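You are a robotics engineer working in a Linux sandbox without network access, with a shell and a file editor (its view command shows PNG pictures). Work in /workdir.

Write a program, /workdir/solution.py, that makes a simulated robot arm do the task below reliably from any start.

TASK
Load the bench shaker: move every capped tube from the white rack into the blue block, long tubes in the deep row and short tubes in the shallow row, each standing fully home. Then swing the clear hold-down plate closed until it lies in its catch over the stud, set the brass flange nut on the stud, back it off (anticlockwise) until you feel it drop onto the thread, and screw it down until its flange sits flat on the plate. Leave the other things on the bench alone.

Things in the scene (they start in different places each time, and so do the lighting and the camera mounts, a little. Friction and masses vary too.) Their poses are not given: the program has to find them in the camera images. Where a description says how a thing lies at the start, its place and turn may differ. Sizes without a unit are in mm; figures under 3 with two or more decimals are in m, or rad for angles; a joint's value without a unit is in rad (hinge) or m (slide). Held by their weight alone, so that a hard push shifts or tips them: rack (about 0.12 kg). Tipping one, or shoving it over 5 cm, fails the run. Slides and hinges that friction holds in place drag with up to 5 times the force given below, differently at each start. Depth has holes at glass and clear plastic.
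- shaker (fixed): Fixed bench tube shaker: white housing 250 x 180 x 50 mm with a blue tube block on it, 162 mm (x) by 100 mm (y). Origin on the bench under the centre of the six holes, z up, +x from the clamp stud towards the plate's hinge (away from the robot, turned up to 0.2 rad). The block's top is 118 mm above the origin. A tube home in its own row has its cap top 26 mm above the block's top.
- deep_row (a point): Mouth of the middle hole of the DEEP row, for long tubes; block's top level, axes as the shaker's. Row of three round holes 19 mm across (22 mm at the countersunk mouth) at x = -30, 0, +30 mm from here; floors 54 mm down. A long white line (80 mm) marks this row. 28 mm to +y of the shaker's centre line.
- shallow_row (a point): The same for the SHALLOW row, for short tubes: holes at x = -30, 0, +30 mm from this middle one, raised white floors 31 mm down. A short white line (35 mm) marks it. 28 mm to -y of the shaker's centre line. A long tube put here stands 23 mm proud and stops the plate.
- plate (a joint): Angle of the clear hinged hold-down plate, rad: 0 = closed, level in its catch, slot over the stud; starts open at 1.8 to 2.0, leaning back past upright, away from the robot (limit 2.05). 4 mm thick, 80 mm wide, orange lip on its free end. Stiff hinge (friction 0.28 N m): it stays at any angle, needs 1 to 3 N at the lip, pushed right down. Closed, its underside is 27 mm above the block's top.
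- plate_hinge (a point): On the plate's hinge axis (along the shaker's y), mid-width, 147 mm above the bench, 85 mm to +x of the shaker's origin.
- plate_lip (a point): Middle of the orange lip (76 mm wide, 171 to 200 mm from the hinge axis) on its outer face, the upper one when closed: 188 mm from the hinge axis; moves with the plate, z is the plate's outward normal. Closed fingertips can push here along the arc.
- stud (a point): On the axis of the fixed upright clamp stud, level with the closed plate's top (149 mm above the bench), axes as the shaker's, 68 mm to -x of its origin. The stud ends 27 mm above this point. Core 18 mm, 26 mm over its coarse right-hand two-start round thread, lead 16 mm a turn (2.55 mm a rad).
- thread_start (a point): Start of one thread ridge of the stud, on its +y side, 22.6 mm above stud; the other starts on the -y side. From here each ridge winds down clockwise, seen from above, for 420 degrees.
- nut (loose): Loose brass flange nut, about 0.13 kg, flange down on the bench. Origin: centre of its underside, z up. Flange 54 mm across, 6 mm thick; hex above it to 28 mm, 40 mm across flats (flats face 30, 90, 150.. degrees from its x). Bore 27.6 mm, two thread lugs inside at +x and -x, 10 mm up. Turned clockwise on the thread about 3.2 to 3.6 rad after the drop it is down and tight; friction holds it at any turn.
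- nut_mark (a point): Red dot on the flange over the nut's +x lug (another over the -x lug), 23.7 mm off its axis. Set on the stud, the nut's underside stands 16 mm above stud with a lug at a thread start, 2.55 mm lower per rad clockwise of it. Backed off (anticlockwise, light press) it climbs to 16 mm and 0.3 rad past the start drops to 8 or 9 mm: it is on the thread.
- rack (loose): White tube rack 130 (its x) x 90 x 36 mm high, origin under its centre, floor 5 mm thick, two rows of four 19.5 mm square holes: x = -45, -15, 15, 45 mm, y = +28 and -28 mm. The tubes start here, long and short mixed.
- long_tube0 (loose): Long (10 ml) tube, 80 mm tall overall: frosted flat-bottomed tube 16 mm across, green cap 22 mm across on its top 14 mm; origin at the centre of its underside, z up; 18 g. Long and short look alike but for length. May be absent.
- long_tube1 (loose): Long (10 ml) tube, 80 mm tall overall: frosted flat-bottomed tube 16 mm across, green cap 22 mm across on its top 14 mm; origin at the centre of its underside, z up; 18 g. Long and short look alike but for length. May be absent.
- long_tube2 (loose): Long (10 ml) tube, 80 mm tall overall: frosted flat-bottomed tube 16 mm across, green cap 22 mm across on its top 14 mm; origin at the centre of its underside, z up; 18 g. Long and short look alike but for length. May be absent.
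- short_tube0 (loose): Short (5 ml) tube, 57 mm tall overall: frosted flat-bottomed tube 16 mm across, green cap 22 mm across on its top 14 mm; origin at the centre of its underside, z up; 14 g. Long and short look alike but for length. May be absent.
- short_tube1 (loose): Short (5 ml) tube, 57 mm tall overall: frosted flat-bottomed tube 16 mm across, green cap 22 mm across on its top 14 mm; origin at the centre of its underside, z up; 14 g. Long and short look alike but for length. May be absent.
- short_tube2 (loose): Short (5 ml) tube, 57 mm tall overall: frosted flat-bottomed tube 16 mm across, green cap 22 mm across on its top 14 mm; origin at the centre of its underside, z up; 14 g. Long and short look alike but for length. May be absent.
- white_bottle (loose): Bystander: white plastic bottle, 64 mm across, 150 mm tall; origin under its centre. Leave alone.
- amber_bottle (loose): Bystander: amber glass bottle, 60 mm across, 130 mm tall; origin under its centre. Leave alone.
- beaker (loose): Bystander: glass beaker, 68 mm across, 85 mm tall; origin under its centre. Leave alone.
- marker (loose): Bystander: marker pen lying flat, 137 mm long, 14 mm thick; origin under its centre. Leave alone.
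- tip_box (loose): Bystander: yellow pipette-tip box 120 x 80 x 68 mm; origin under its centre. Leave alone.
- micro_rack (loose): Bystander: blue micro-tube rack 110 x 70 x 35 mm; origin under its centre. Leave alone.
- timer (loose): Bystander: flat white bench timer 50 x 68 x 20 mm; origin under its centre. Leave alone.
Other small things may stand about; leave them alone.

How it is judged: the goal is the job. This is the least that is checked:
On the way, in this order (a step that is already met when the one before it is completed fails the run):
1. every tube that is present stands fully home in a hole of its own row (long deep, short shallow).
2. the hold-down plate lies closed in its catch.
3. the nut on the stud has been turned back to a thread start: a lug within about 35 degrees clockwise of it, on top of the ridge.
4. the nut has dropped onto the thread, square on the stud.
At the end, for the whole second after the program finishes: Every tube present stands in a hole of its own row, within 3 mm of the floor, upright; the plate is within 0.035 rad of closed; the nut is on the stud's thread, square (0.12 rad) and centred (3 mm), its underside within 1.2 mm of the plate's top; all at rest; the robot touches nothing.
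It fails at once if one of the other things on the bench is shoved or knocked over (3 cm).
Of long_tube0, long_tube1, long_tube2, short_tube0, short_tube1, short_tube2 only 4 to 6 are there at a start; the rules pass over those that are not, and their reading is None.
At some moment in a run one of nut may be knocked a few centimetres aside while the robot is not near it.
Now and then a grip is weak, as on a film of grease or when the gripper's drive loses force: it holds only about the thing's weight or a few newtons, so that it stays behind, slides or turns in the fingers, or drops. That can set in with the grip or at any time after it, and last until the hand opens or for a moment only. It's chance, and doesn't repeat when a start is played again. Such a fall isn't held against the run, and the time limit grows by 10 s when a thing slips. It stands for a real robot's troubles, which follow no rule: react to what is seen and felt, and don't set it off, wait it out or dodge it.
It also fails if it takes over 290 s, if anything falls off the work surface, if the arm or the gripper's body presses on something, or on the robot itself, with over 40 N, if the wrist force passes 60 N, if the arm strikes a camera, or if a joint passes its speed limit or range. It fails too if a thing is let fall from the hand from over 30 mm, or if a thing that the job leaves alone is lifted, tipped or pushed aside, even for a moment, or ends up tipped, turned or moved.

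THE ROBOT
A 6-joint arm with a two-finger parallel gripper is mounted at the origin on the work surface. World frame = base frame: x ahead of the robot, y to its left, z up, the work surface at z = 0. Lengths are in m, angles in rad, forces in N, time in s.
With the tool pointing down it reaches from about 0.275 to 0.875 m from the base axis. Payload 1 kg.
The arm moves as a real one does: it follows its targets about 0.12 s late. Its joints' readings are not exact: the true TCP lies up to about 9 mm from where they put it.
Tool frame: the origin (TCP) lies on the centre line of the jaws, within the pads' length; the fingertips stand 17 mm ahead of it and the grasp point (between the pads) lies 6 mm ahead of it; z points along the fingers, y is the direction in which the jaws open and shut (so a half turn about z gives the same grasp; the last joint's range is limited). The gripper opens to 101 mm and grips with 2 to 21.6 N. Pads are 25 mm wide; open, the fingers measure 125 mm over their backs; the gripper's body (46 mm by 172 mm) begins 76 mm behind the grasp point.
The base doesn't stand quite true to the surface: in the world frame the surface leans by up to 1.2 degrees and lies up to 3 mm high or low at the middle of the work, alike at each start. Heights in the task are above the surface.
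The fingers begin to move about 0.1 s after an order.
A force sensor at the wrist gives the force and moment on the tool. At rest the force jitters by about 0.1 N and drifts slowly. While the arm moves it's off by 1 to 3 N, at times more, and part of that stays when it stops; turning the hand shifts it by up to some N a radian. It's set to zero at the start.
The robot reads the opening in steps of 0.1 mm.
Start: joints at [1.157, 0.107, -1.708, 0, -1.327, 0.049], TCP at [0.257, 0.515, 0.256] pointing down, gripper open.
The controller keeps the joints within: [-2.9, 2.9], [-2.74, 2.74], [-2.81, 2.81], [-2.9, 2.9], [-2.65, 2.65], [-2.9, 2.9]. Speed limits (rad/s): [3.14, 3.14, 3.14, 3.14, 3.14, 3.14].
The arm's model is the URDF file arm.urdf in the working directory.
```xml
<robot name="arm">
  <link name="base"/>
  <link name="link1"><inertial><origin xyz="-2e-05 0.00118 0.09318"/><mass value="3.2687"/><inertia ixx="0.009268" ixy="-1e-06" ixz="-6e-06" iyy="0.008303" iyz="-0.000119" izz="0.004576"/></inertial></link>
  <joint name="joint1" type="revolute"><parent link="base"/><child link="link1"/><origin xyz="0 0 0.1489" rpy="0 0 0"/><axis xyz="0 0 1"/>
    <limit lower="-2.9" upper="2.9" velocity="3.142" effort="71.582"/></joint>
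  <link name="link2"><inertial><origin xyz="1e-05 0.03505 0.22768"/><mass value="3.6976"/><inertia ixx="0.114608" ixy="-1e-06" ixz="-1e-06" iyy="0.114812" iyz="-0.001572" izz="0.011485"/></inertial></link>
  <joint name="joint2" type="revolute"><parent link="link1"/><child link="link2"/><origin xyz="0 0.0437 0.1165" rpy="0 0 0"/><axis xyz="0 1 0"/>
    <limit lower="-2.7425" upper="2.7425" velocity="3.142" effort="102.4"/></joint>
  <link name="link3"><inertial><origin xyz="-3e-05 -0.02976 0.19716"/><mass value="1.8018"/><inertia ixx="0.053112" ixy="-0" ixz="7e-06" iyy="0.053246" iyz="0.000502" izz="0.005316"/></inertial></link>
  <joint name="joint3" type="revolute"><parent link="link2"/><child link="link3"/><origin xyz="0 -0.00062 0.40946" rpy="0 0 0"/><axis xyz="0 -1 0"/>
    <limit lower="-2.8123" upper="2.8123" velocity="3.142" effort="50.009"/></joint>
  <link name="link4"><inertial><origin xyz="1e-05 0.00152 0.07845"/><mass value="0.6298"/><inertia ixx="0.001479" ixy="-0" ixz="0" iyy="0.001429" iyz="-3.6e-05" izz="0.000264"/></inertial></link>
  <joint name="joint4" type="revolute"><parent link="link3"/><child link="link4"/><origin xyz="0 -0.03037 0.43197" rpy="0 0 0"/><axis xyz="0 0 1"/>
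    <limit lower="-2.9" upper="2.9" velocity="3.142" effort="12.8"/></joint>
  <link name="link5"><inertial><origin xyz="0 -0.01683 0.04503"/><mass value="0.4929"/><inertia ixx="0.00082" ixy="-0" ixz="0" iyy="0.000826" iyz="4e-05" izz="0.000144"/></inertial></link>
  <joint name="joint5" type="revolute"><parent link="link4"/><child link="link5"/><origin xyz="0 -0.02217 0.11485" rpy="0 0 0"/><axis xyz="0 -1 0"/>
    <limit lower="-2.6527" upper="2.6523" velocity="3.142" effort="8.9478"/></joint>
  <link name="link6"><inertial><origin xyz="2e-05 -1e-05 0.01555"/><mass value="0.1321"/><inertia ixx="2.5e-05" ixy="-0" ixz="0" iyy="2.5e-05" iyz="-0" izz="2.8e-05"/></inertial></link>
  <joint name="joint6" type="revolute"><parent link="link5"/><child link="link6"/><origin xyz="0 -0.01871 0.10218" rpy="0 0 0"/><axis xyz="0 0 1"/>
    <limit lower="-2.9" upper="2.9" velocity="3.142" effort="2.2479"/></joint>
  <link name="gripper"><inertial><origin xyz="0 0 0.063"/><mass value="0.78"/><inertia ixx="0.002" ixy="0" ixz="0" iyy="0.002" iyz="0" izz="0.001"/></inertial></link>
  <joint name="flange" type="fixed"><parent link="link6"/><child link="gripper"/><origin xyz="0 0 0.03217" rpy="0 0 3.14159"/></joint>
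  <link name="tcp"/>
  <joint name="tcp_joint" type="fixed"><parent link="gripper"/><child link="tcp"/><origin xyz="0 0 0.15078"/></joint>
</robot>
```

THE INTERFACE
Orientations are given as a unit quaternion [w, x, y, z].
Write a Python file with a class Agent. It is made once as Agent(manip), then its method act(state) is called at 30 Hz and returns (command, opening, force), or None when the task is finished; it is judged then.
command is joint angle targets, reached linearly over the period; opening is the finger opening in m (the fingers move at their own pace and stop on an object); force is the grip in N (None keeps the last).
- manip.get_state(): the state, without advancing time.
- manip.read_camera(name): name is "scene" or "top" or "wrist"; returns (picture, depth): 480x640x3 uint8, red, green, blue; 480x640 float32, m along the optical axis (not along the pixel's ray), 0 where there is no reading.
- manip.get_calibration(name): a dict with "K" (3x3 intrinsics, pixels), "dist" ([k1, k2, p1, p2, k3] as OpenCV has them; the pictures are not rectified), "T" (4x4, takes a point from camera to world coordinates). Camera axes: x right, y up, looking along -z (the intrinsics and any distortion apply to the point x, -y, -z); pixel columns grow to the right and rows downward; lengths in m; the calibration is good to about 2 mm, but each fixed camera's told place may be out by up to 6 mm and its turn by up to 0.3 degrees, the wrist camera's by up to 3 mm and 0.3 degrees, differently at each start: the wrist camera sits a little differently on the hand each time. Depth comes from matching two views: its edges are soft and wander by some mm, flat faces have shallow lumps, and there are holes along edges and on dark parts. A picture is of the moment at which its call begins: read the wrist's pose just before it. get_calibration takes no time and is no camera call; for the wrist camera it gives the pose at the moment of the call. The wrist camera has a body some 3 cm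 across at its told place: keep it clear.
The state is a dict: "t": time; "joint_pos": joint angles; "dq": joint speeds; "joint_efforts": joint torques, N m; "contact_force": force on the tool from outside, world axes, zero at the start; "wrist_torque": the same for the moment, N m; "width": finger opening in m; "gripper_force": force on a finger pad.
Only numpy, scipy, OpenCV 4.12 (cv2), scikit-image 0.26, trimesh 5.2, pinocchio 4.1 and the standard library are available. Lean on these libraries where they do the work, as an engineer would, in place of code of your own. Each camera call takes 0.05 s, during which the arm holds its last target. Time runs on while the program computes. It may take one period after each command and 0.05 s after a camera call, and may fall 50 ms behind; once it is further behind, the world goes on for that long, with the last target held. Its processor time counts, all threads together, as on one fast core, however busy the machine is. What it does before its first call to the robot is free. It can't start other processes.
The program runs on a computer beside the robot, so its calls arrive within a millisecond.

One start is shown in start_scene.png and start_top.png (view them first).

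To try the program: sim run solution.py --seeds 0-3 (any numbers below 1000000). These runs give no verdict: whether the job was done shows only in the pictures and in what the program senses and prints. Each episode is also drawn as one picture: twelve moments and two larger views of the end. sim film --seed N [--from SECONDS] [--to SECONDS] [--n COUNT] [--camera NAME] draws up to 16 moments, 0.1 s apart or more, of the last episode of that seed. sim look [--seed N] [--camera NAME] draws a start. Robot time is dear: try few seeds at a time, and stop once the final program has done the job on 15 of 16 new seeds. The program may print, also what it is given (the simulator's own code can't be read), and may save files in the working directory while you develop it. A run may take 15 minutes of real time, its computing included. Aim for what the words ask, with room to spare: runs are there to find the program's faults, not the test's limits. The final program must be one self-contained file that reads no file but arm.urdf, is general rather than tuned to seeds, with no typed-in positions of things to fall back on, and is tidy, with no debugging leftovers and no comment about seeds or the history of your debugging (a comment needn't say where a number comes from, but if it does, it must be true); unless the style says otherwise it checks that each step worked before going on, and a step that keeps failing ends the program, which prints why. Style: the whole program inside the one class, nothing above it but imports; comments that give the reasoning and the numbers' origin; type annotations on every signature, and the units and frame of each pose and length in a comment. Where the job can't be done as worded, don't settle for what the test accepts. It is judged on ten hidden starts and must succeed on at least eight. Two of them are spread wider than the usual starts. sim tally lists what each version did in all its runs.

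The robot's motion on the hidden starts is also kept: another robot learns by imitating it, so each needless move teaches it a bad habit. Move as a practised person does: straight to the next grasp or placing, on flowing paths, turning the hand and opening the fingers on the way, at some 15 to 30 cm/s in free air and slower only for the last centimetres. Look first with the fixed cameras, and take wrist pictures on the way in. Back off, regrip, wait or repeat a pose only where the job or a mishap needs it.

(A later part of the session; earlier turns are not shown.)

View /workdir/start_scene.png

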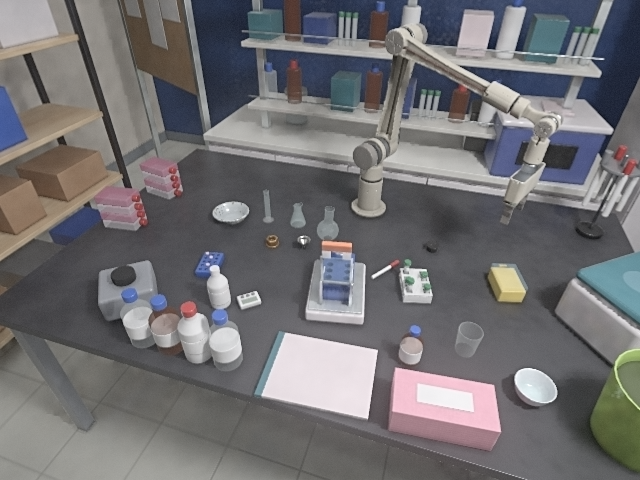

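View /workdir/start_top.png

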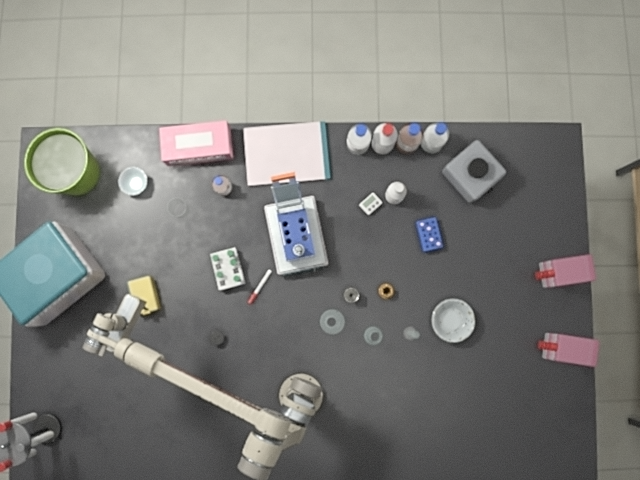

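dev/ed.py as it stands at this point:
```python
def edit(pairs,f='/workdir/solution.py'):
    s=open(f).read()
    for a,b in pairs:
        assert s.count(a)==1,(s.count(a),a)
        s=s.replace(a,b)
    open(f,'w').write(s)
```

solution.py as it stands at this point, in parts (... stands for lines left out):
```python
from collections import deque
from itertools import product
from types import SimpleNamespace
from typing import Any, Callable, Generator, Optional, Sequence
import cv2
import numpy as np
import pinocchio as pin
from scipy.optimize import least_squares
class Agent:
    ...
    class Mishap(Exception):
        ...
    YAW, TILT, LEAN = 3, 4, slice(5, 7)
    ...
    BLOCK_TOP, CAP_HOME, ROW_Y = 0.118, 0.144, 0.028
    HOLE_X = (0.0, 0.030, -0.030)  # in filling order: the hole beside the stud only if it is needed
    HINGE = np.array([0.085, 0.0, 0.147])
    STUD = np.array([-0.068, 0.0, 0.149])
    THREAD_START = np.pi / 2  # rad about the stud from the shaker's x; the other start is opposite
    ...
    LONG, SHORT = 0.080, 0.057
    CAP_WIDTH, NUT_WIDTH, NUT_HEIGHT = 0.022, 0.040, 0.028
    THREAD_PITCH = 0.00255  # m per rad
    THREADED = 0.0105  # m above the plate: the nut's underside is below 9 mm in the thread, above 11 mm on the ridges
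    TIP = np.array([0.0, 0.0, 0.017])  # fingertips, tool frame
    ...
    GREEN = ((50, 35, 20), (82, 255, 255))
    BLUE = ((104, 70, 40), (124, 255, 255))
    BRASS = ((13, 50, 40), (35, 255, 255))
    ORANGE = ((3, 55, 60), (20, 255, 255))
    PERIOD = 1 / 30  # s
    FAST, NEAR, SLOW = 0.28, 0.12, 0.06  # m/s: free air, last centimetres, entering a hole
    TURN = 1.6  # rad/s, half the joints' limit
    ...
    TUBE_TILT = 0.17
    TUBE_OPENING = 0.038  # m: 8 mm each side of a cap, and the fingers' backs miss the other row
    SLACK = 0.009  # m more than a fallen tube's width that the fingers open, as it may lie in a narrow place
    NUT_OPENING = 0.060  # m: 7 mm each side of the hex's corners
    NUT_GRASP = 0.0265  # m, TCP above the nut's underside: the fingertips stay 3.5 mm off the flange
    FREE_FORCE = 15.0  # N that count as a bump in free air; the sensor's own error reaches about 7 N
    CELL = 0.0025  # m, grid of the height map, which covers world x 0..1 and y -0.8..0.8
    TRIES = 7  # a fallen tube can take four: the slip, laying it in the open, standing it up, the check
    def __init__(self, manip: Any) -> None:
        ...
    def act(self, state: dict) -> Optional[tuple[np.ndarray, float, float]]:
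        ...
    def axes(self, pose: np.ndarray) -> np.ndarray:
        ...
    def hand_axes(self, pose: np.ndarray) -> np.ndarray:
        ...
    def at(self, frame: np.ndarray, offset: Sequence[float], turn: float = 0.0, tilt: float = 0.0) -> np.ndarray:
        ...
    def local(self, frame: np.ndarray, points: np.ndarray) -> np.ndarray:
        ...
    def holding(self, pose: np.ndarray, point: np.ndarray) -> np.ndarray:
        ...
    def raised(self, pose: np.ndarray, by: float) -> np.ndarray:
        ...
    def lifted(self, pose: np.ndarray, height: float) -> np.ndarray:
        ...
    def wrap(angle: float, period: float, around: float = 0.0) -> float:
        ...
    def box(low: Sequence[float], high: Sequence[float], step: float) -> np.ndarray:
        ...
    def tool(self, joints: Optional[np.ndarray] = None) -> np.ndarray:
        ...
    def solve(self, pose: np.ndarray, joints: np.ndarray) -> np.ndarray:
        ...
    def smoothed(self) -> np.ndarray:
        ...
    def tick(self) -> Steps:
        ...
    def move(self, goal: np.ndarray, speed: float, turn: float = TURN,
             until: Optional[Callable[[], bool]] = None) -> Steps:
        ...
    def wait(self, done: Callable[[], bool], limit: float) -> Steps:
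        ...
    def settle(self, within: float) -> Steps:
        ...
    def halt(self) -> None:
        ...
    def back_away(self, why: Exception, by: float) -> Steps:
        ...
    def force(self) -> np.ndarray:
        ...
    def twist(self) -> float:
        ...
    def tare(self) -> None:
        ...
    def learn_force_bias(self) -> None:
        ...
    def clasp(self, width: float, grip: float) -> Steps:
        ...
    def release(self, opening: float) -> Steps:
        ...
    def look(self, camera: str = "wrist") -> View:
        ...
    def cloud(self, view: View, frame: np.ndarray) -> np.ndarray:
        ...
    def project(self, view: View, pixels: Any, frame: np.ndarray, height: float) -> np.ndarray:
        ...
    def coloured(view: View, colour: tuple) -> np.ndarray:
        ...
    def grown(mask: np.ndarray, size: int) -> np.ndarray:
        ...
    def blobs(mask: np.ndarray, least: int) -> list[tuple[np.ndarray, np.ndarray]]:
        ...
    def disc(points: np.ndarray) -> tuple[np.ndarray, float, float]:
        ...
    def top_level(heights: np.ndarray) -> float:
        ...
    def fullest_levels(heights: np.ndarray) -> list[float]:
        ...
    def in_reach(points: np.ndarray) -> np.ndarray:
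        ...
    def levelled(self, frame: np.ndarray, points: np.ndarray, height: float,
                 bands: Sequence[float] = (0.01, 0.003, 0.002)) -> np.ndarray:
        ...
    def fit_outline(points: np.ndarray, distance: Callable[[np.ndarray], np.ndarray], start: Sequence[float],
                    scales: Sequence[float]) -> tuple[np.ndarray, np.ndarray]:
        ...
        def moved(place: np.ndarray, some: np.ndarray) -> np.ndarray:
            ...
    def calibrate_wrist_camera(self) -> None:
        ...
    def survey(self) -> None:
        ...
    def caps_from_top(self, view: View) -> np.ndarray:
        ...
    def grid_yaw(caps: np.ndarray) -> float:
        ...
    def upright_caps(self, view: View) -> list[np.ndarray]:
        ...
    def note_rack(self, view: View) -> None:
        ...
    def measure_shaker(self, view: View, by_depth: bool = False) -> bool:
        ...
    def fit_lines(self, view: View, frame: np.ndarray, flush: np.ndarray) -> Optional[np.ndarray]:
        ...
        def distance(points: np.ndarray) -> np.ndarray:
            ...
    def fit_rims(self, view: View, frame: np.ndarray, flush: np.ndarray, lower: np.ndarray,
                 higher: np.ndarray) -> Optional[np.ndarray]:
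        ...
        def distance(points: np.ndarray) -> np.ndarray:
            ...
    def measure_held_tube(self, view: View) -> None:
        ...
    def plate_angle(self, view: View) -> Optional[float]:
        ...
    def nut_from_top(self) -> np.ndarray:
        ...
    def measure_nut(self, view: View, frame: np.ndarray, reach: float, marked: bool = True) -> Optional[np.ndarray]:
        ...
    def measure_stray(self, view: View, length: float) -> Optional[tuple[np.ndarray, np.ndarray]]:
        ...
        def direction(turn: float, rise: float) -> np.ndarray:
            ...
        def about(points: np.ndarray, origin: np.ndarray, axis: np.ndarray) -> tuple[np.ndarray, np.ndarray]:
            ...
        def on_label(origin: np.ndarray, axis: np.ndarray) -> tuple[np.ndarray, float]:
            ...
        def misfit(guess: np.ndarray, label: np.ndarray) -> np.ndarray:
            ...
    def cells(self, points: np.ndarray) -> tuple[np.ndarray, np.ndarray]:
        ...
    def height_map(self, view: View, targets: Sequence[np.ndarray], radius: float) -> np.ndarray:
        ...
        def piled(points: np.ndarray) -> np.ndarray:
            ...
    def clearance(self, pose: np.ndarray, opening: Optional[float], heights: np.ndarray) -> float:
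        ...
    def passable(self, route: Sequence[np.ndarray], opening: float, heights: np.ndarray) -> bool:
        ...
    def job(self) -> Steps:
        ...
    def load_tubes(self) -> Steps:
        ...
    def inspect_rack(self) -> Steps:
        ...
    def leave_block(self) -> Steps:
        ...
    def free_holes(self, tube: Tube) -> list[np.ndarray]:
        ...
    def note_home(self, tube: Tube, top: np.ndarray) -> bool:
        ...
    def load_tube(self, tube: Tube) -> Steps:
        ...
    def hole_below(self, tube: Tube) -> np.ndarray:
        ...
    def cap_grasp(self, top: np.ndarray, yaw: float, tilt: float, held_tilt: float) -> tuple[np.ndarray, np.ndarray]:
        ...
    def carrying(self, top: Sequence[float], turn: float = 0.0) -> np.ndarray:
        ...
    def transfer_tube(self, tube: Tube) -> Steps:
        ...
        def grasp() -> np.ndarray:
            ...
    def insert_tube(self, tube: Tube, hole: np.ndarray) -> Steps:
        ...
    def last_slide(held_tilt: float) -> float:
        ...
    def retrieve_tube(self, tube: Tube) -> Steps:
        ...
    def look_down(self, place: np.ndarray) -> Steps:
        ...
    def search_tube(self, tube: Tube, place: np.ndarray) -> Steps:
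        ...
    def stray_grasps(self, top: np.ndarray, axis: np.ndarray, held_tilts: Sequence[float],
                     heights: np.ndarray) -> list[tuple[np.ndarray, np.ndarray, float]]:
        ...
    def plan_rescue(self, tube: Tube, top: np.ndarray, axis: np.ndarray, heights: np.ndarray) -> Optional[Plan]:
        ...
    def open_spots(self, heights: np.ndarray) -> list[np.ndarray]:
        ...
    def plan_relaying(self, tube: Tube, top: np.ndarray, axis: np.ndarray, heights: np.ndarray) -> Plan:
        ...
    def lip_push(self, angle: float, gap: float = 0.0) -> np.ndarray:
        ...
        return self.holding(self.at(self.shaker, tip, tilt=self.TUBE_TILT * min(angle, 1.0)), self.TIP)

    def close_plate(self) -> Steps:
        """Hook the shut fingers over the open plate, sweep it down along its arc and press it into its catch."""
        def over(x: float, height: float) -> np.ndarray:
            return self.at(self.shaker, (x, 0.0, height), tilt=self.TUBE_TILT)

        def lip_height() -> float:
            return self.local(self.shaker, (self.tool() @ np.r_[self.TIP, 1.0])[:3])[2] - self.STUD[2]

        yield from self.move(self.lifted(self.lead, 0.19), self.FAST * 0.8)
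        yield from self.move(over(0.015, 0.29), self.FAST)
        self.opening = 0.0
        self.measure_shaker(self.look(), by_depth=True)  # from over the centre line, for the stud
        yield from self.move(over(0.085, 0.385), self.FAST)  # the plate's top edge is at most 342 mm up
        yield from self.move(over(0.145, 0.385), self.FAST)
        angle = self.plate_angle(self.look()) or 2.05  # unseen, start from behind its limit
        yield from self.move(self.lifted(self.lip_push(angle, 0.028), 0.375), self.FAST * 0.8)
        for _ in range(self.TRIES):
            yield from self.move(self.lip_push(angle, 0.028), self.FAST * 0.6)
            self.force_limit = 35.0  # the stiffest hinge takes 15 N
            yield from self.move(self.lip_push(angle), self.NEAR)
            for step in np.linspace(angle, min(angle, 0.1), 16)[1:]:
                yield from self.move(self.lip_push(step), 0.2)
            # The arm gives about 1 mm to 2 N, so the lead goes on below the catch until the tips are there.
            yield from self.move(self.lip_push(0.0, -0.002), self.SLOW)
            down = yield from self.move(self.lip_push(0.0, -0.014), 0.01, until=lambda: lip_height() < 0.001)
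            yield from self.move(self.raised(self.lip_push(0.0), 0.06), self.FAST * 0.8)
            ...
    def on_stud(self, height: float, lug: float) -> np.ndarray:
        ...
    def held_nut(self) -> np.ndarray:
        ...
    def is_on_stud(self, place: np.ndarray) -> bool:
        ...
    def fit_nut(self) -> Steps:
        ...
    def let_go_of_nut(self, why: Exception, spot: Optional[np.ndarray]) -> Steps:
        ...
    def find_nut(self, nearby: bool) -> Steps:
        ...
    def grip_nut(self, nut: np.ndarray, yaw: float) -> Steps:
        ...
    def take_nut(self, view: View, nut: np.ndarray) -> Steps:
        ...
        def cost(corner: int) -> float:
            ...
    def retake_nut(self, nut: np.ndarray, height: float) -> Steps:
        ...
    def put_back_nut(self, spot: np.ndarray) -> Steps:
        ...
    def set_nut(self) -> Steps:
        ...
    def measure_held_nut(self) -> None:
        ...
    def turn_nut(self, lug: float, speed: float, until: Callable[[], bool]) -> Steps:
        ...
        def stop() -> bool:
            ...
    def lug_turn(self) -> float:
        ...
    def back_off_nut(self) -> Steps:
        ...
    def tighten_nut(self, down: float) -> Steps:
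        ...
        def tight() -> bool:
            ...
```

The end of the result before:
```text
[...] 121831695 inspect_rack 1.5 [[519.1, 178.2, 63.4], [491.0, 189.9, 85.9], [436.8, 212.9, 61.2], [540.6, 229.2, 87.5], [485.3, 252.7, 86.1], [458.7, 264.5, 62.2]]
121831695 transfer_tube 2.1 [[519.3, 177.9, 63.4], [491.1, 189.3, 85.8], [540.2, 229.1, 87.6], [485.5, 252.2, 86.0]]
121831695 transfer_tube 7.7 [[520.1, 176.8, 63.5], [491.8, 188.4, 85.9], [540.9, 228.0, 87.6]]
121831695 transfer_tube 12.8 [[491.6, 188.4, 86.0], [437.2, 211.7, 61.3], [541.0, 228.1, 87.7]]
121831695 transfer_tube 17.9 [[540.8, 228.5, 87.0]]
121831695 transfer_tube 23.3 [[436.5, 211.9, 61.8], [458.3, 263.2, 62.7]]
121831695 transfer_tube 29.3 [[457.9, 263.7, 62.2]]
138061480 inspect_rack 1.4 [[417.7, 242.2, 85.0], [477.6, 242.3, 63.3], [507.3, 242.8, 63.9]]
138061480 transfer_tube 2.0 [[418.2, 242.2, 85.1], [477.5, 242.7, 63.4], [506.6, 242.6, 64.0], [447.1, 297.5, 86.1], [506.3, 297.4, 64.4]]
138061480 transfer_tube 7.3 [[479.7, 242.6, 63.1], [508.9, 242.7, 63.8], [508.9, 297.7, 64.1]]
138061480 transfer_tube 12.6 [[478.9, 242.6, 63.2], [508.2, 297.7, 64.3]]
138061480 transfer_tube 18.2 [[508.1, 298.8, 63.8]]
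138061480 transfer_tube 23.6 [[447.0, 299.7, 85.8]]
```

```bash
cd /workdir/dev; cat > e11.py <<'E'
from ed import edit
edit([
('''        def lip_height() -> float:
            return self.local(self.shaker, (self.tool() @ np.r_[self.TIP, 1.0])[:3])[2] - self.STUD[2]
''','''        def seated(drag: float) -> bool:
            # The tips' height (m above the closed plate) may read 1 mm high, so the catch is also felt for:
            # as a rise beyond the hinge's own drag (N).
            height = self.local(self.shaker, (self.tool() @ np.r_[self.TIP, 1.0])[:3])[2] - self.STUD[2]
            return height < 0.001 or (height < 0.003 and self.force()[2] > drag + 4.0)
'''),
('''            down = yield from self.move(self.lip_push(0.0, -0.014), 0.01, until=lambda: lip_height() < 0.001)
''','''            drag = self.force()[2]
            down = yield from self.move(self.lip_push(0.0, -0.014), 0.01, until=lambda: seated(drag))
'''),
])
E
python3 e11.py; cd ..; cat > dev/ends.py <<'E'
import sys,glob,cv2,numpy as np,os
t=[]
for s in sys.argv[1:]:
    f=max(glob.glob('/workdir/pics/film_*_%s.png'%s),key=os.path.getmtime); im=cv2.imread(f)[675:].copy()
    im=np.hstack([im[:,:600],cv2.resize(im[100:380,720:1080],(578,450))]); cv2.putText(im,'seed '+s,(450,30),0,.9,(0,255,255),2); t.append(im)
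if len(t)%2: t.append(0*t[0])
g=np.vstack([np.hstack(t[i:i+2]) for i in range(0,len(t),2)]); cv2.imwrite('/workdir/pics/z.png',cv2.resize(g,None,fx=.85,fy=.85,interpolation=cv2.INTER_AREA))
E
sim run solution.py --seeds 100-105 | grep -v drawn; sim tally | tail -2; python3 dev/ends.py 100 101 102 103 104 105
```

View /workdir/pics/z.png

```text
seed 100: ran (58.92 s)
  peaks (forces smoothed over 0.04 s; joint_speed as a share of its limit): {'wrist_N': 8.59, 'joint_speed': 0.63}
  printed:
    Done at 57.6 s: 6 tubes home, plate closed, nut down.
seed 101: ran (41.28 s)
  peaks (forces smoothed over 0.04 s; joint_speed as a share of its limit): {'wrist_N': 7.89, 'joint_speed': 0.63}
  printed:
    Done at 39.9 s: 4 tubes home, plate closed, nut down.
seed 102: ran (45.95 s)
  peaks (forces smoothed over 0.04 s; joint_speed as a share of its limit): {'wrist_N': 10.04, 'joint_speed': 0.52}
  printed:
    At 9.1 s the thing slipped out of the fingers; trying again.
    Done at 44.6 s: 4 tubes home, plate closed, nut down.
seed 103: ran (46.45 s)
  peaks (forces smoothed over 0.04 s; joint_speed as a share of its limit): {'wrist_N': 6.16, 'joint_speed': 0.65}
  printed:
    Done at 45.1 s: 4 tubes home, plate closed, nut down.
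seed 104: ran (63.68 s)
  peaks (forces smoothed over 0.04 s; joint_speed as a share of its limit): {'wrist_N': 9.71, 'joint_speed': 0.58}
  printed:
    At 35.9 s the thing slipped out of the fingers; trying again.
    At 57.5 s the nut's flange is not seen flat on the plate; trying again.
    Done at 62.3 s: 6 tubes home, plate closed, nut down.
seed 105: ran (48.28 s)
  peaks (forces smoothed over 0.04 s; joint_speed as a share of its limit): {'wrist_N': 9.75, 'joint_speed': 0.6}
  printed:
    At 19.9 s the thing slipped out of the fingers; trying again.
    At 42.0 s the nut's flange is not seen flat on the plate; trying again.
    Done at 46.9 s: 4 tubes home, plate closed, nut down.
6 run
version 10, dev/run.py: 6 runs, on seeds 10-15; peak wrist force 28 N, highest fall 0 mm, largest shift of a thing to be left alone 3 mm
version 11, solution.py as it stands: 6 runs, on seeds 100-105; peak wrist force 10 N, highest fall 0 mm, largest shift of a thing to be left alone 58 mm
```

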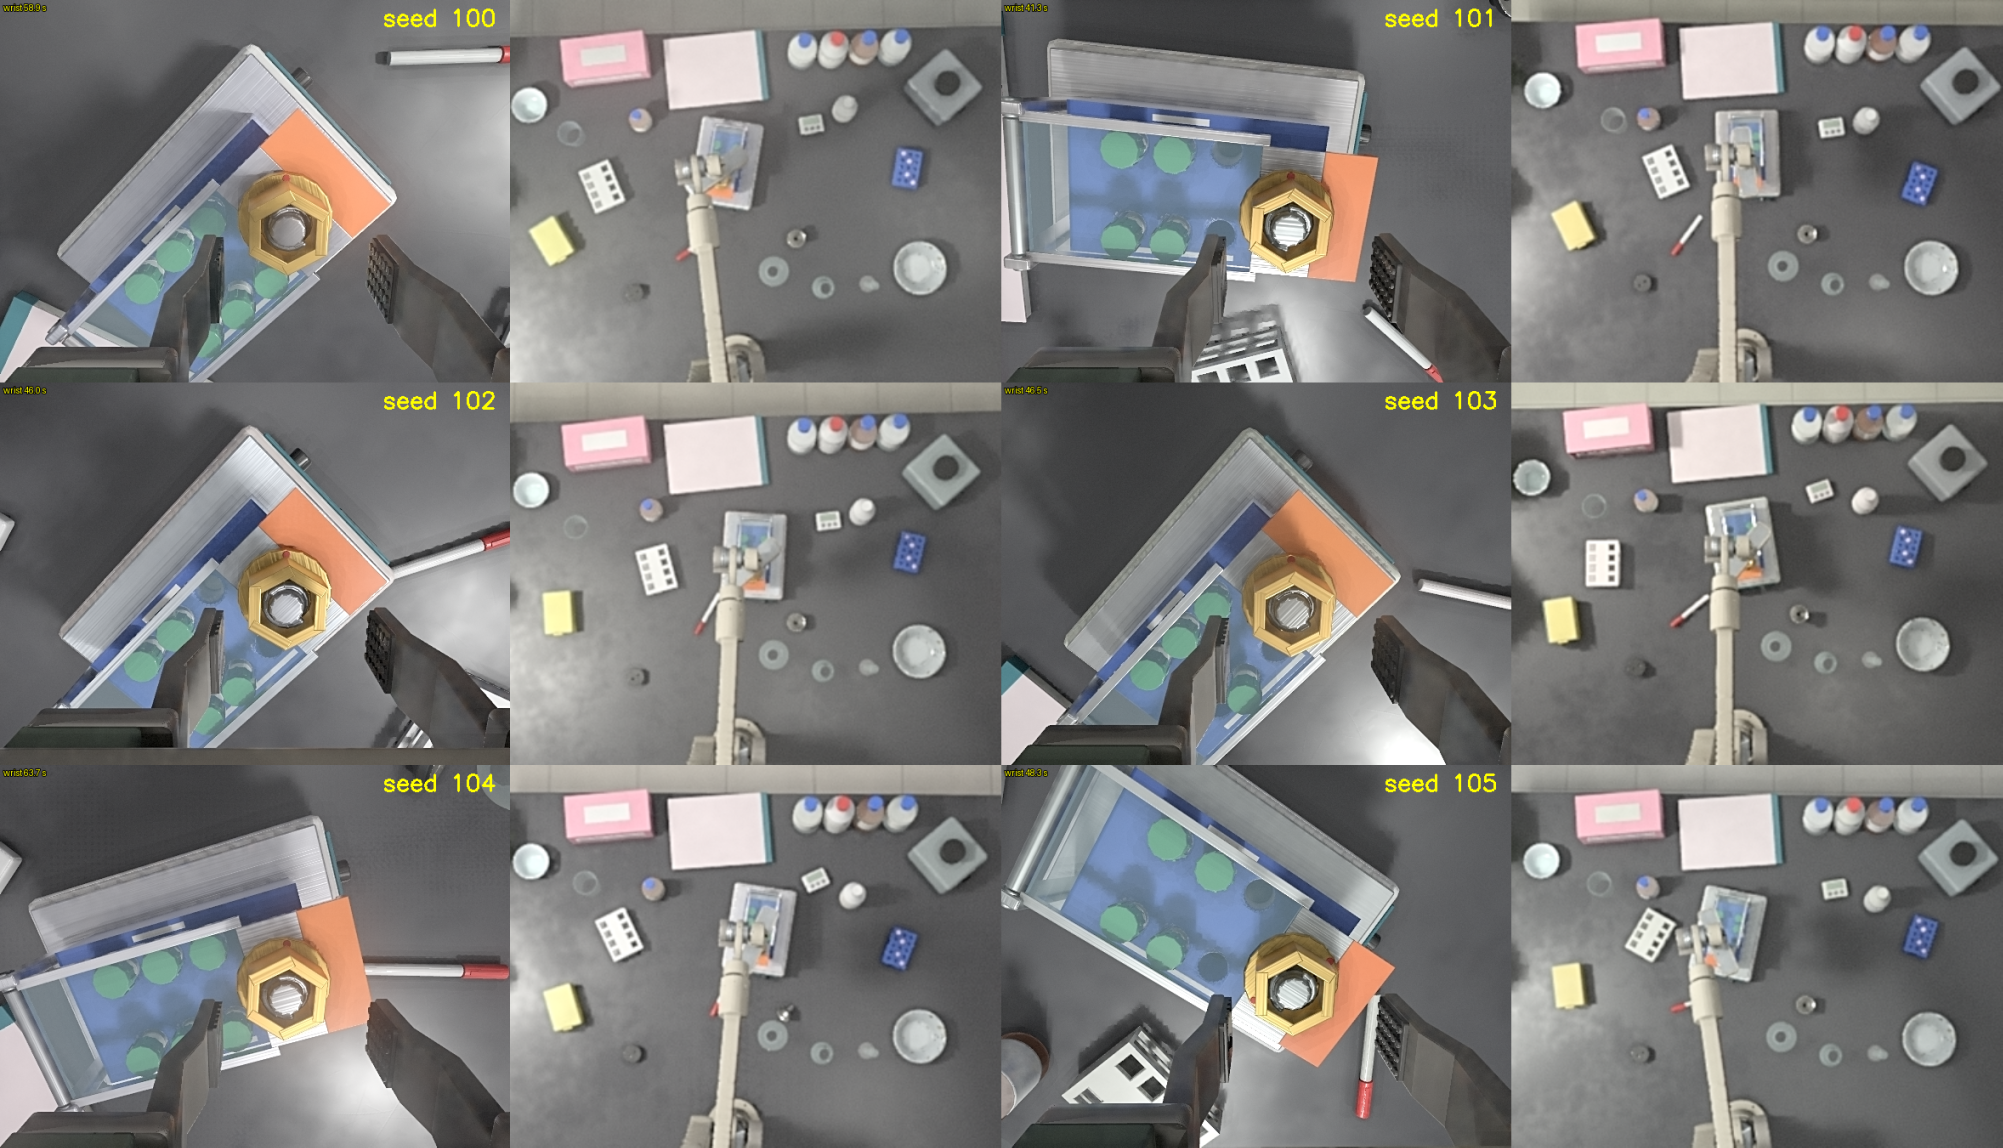

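```bash
cd /workdir; sim film --seed 104 --from 44 --to 51.5 --n 16 --camera wrist; sim film --seed 104 --from 0 --to 52 --n 16 --camera top
```

```text
picture: /workdir/pics/part_0_104.png
picture: /workdir/pics/part_1_104.png
```

View /workdir/pics/part_0_104.png

View /workdir/pics/part_1_104.png

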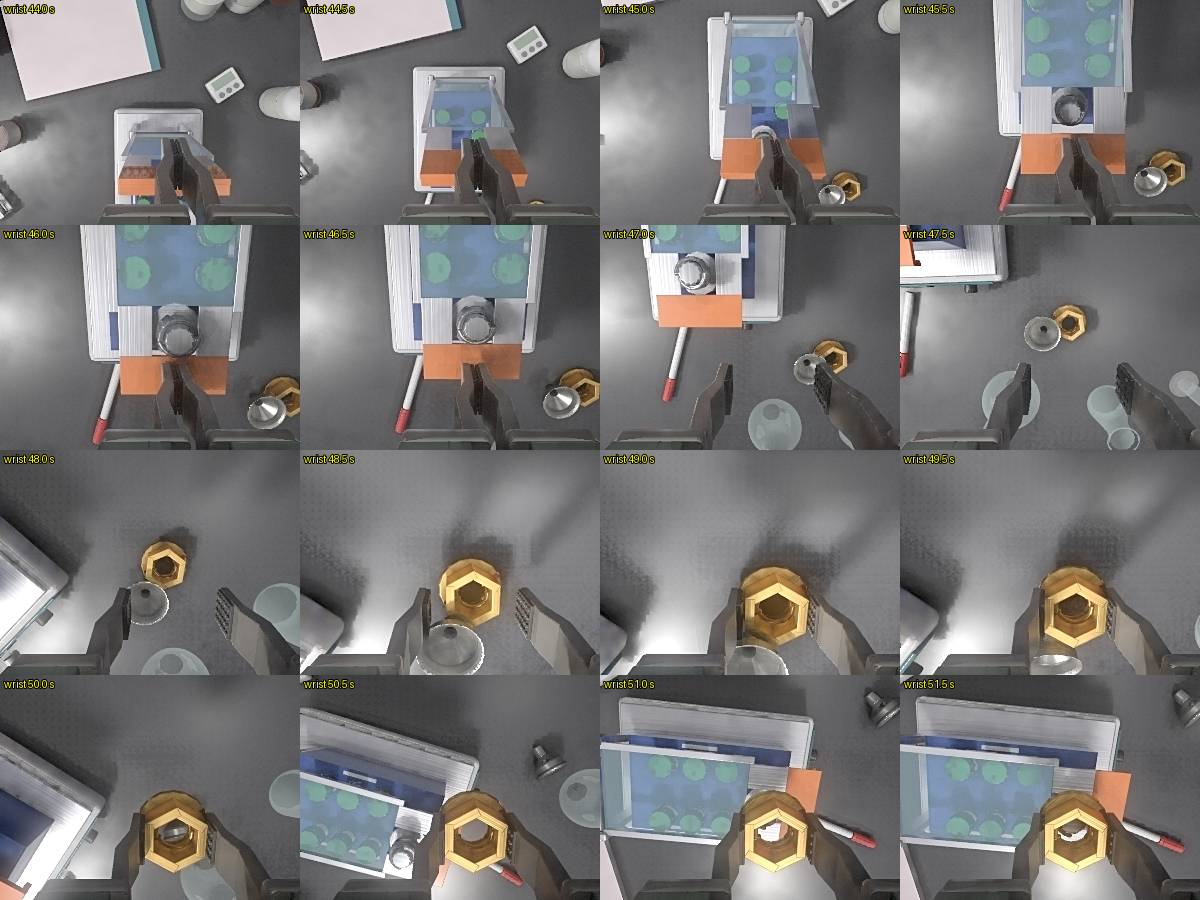

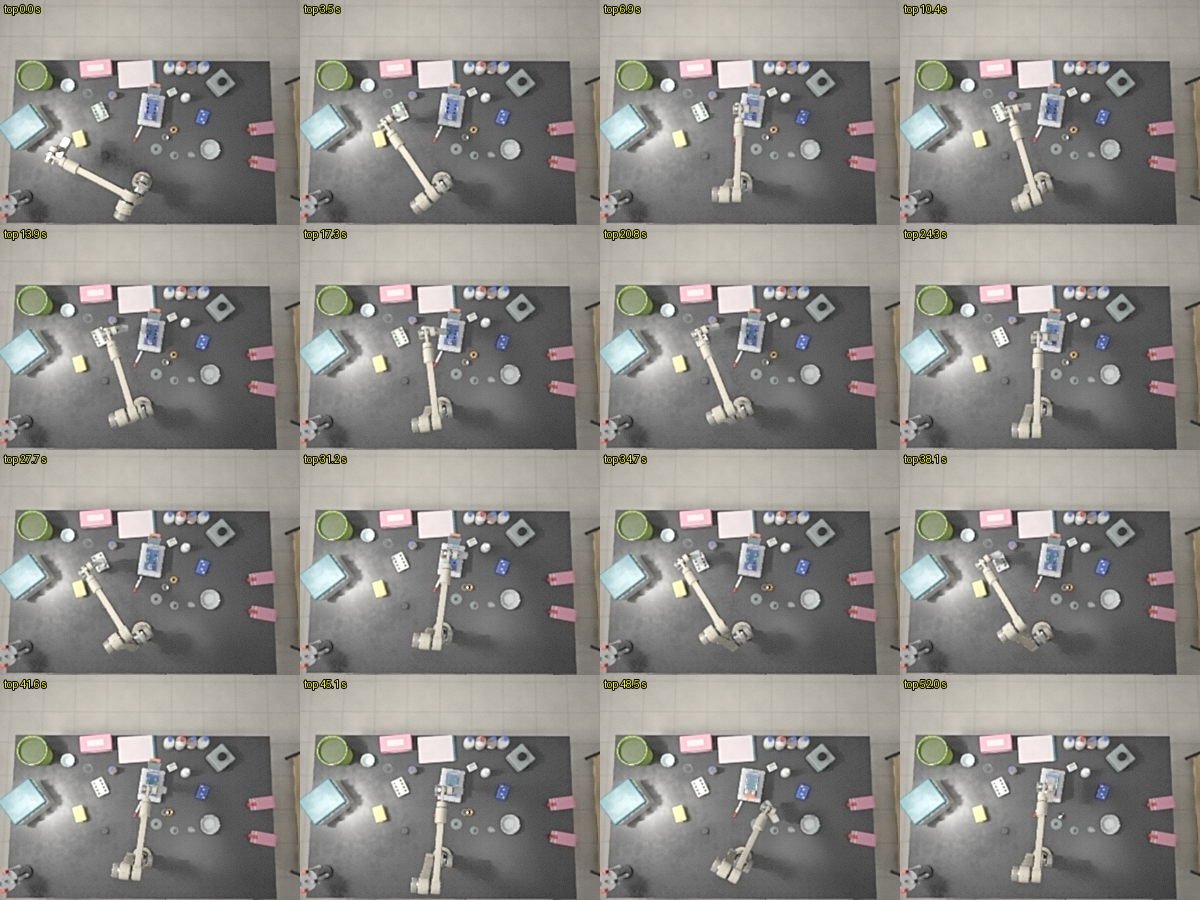

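```bash
cd /workdir; rm data/pics_7* data/run_7*; python3 dev/mk.py; sim run dev/run.py --seeds 104-105 | grep -v drawn; sim tally | tail -2
```

```text
seed 104: ran (61.55 s)
  peaks (forces smoothed over 0.04 s; joint_speed as a share of its limit): {'wrist_N': 9.72, 'joint_speed': 0.59}
  printed:
    ID 881603708
    At 55.4 s the nut's flange is not seen flat on the plate; trying again.
    Done at 60.2 s: 6 tubes home, plate closed, nut down.
    END 60.2 6 max twist 0.13
seed 105: ran (46.35 s)
  peaks (forces smoothed over 0.04 s; joint_speed as a share of its limit): {'wrist_N': 9.78, 'joint_speed': 0.6}
  printed:
    ID 881514450
    At 39.9 s the nut's flange is not seen flat on the plate; trying again.
    Done at 45.0 s: 4 tubes home, plate closed, nut down.
    END 45.0 4 max twist 0.12
2 run
version 11, solution.py as it stands: 6 runs, on seeds 100-105; peak wrist force 10 N, highest fall 0 mm, largest shift of a thing to be left alone 58 mm
version 12, dev/run.py: 2 runs, on seeds 104-105; peak wrist force 10 N, highest fall 0 mm, largest shift of a thing to be left alone 58 mm
```

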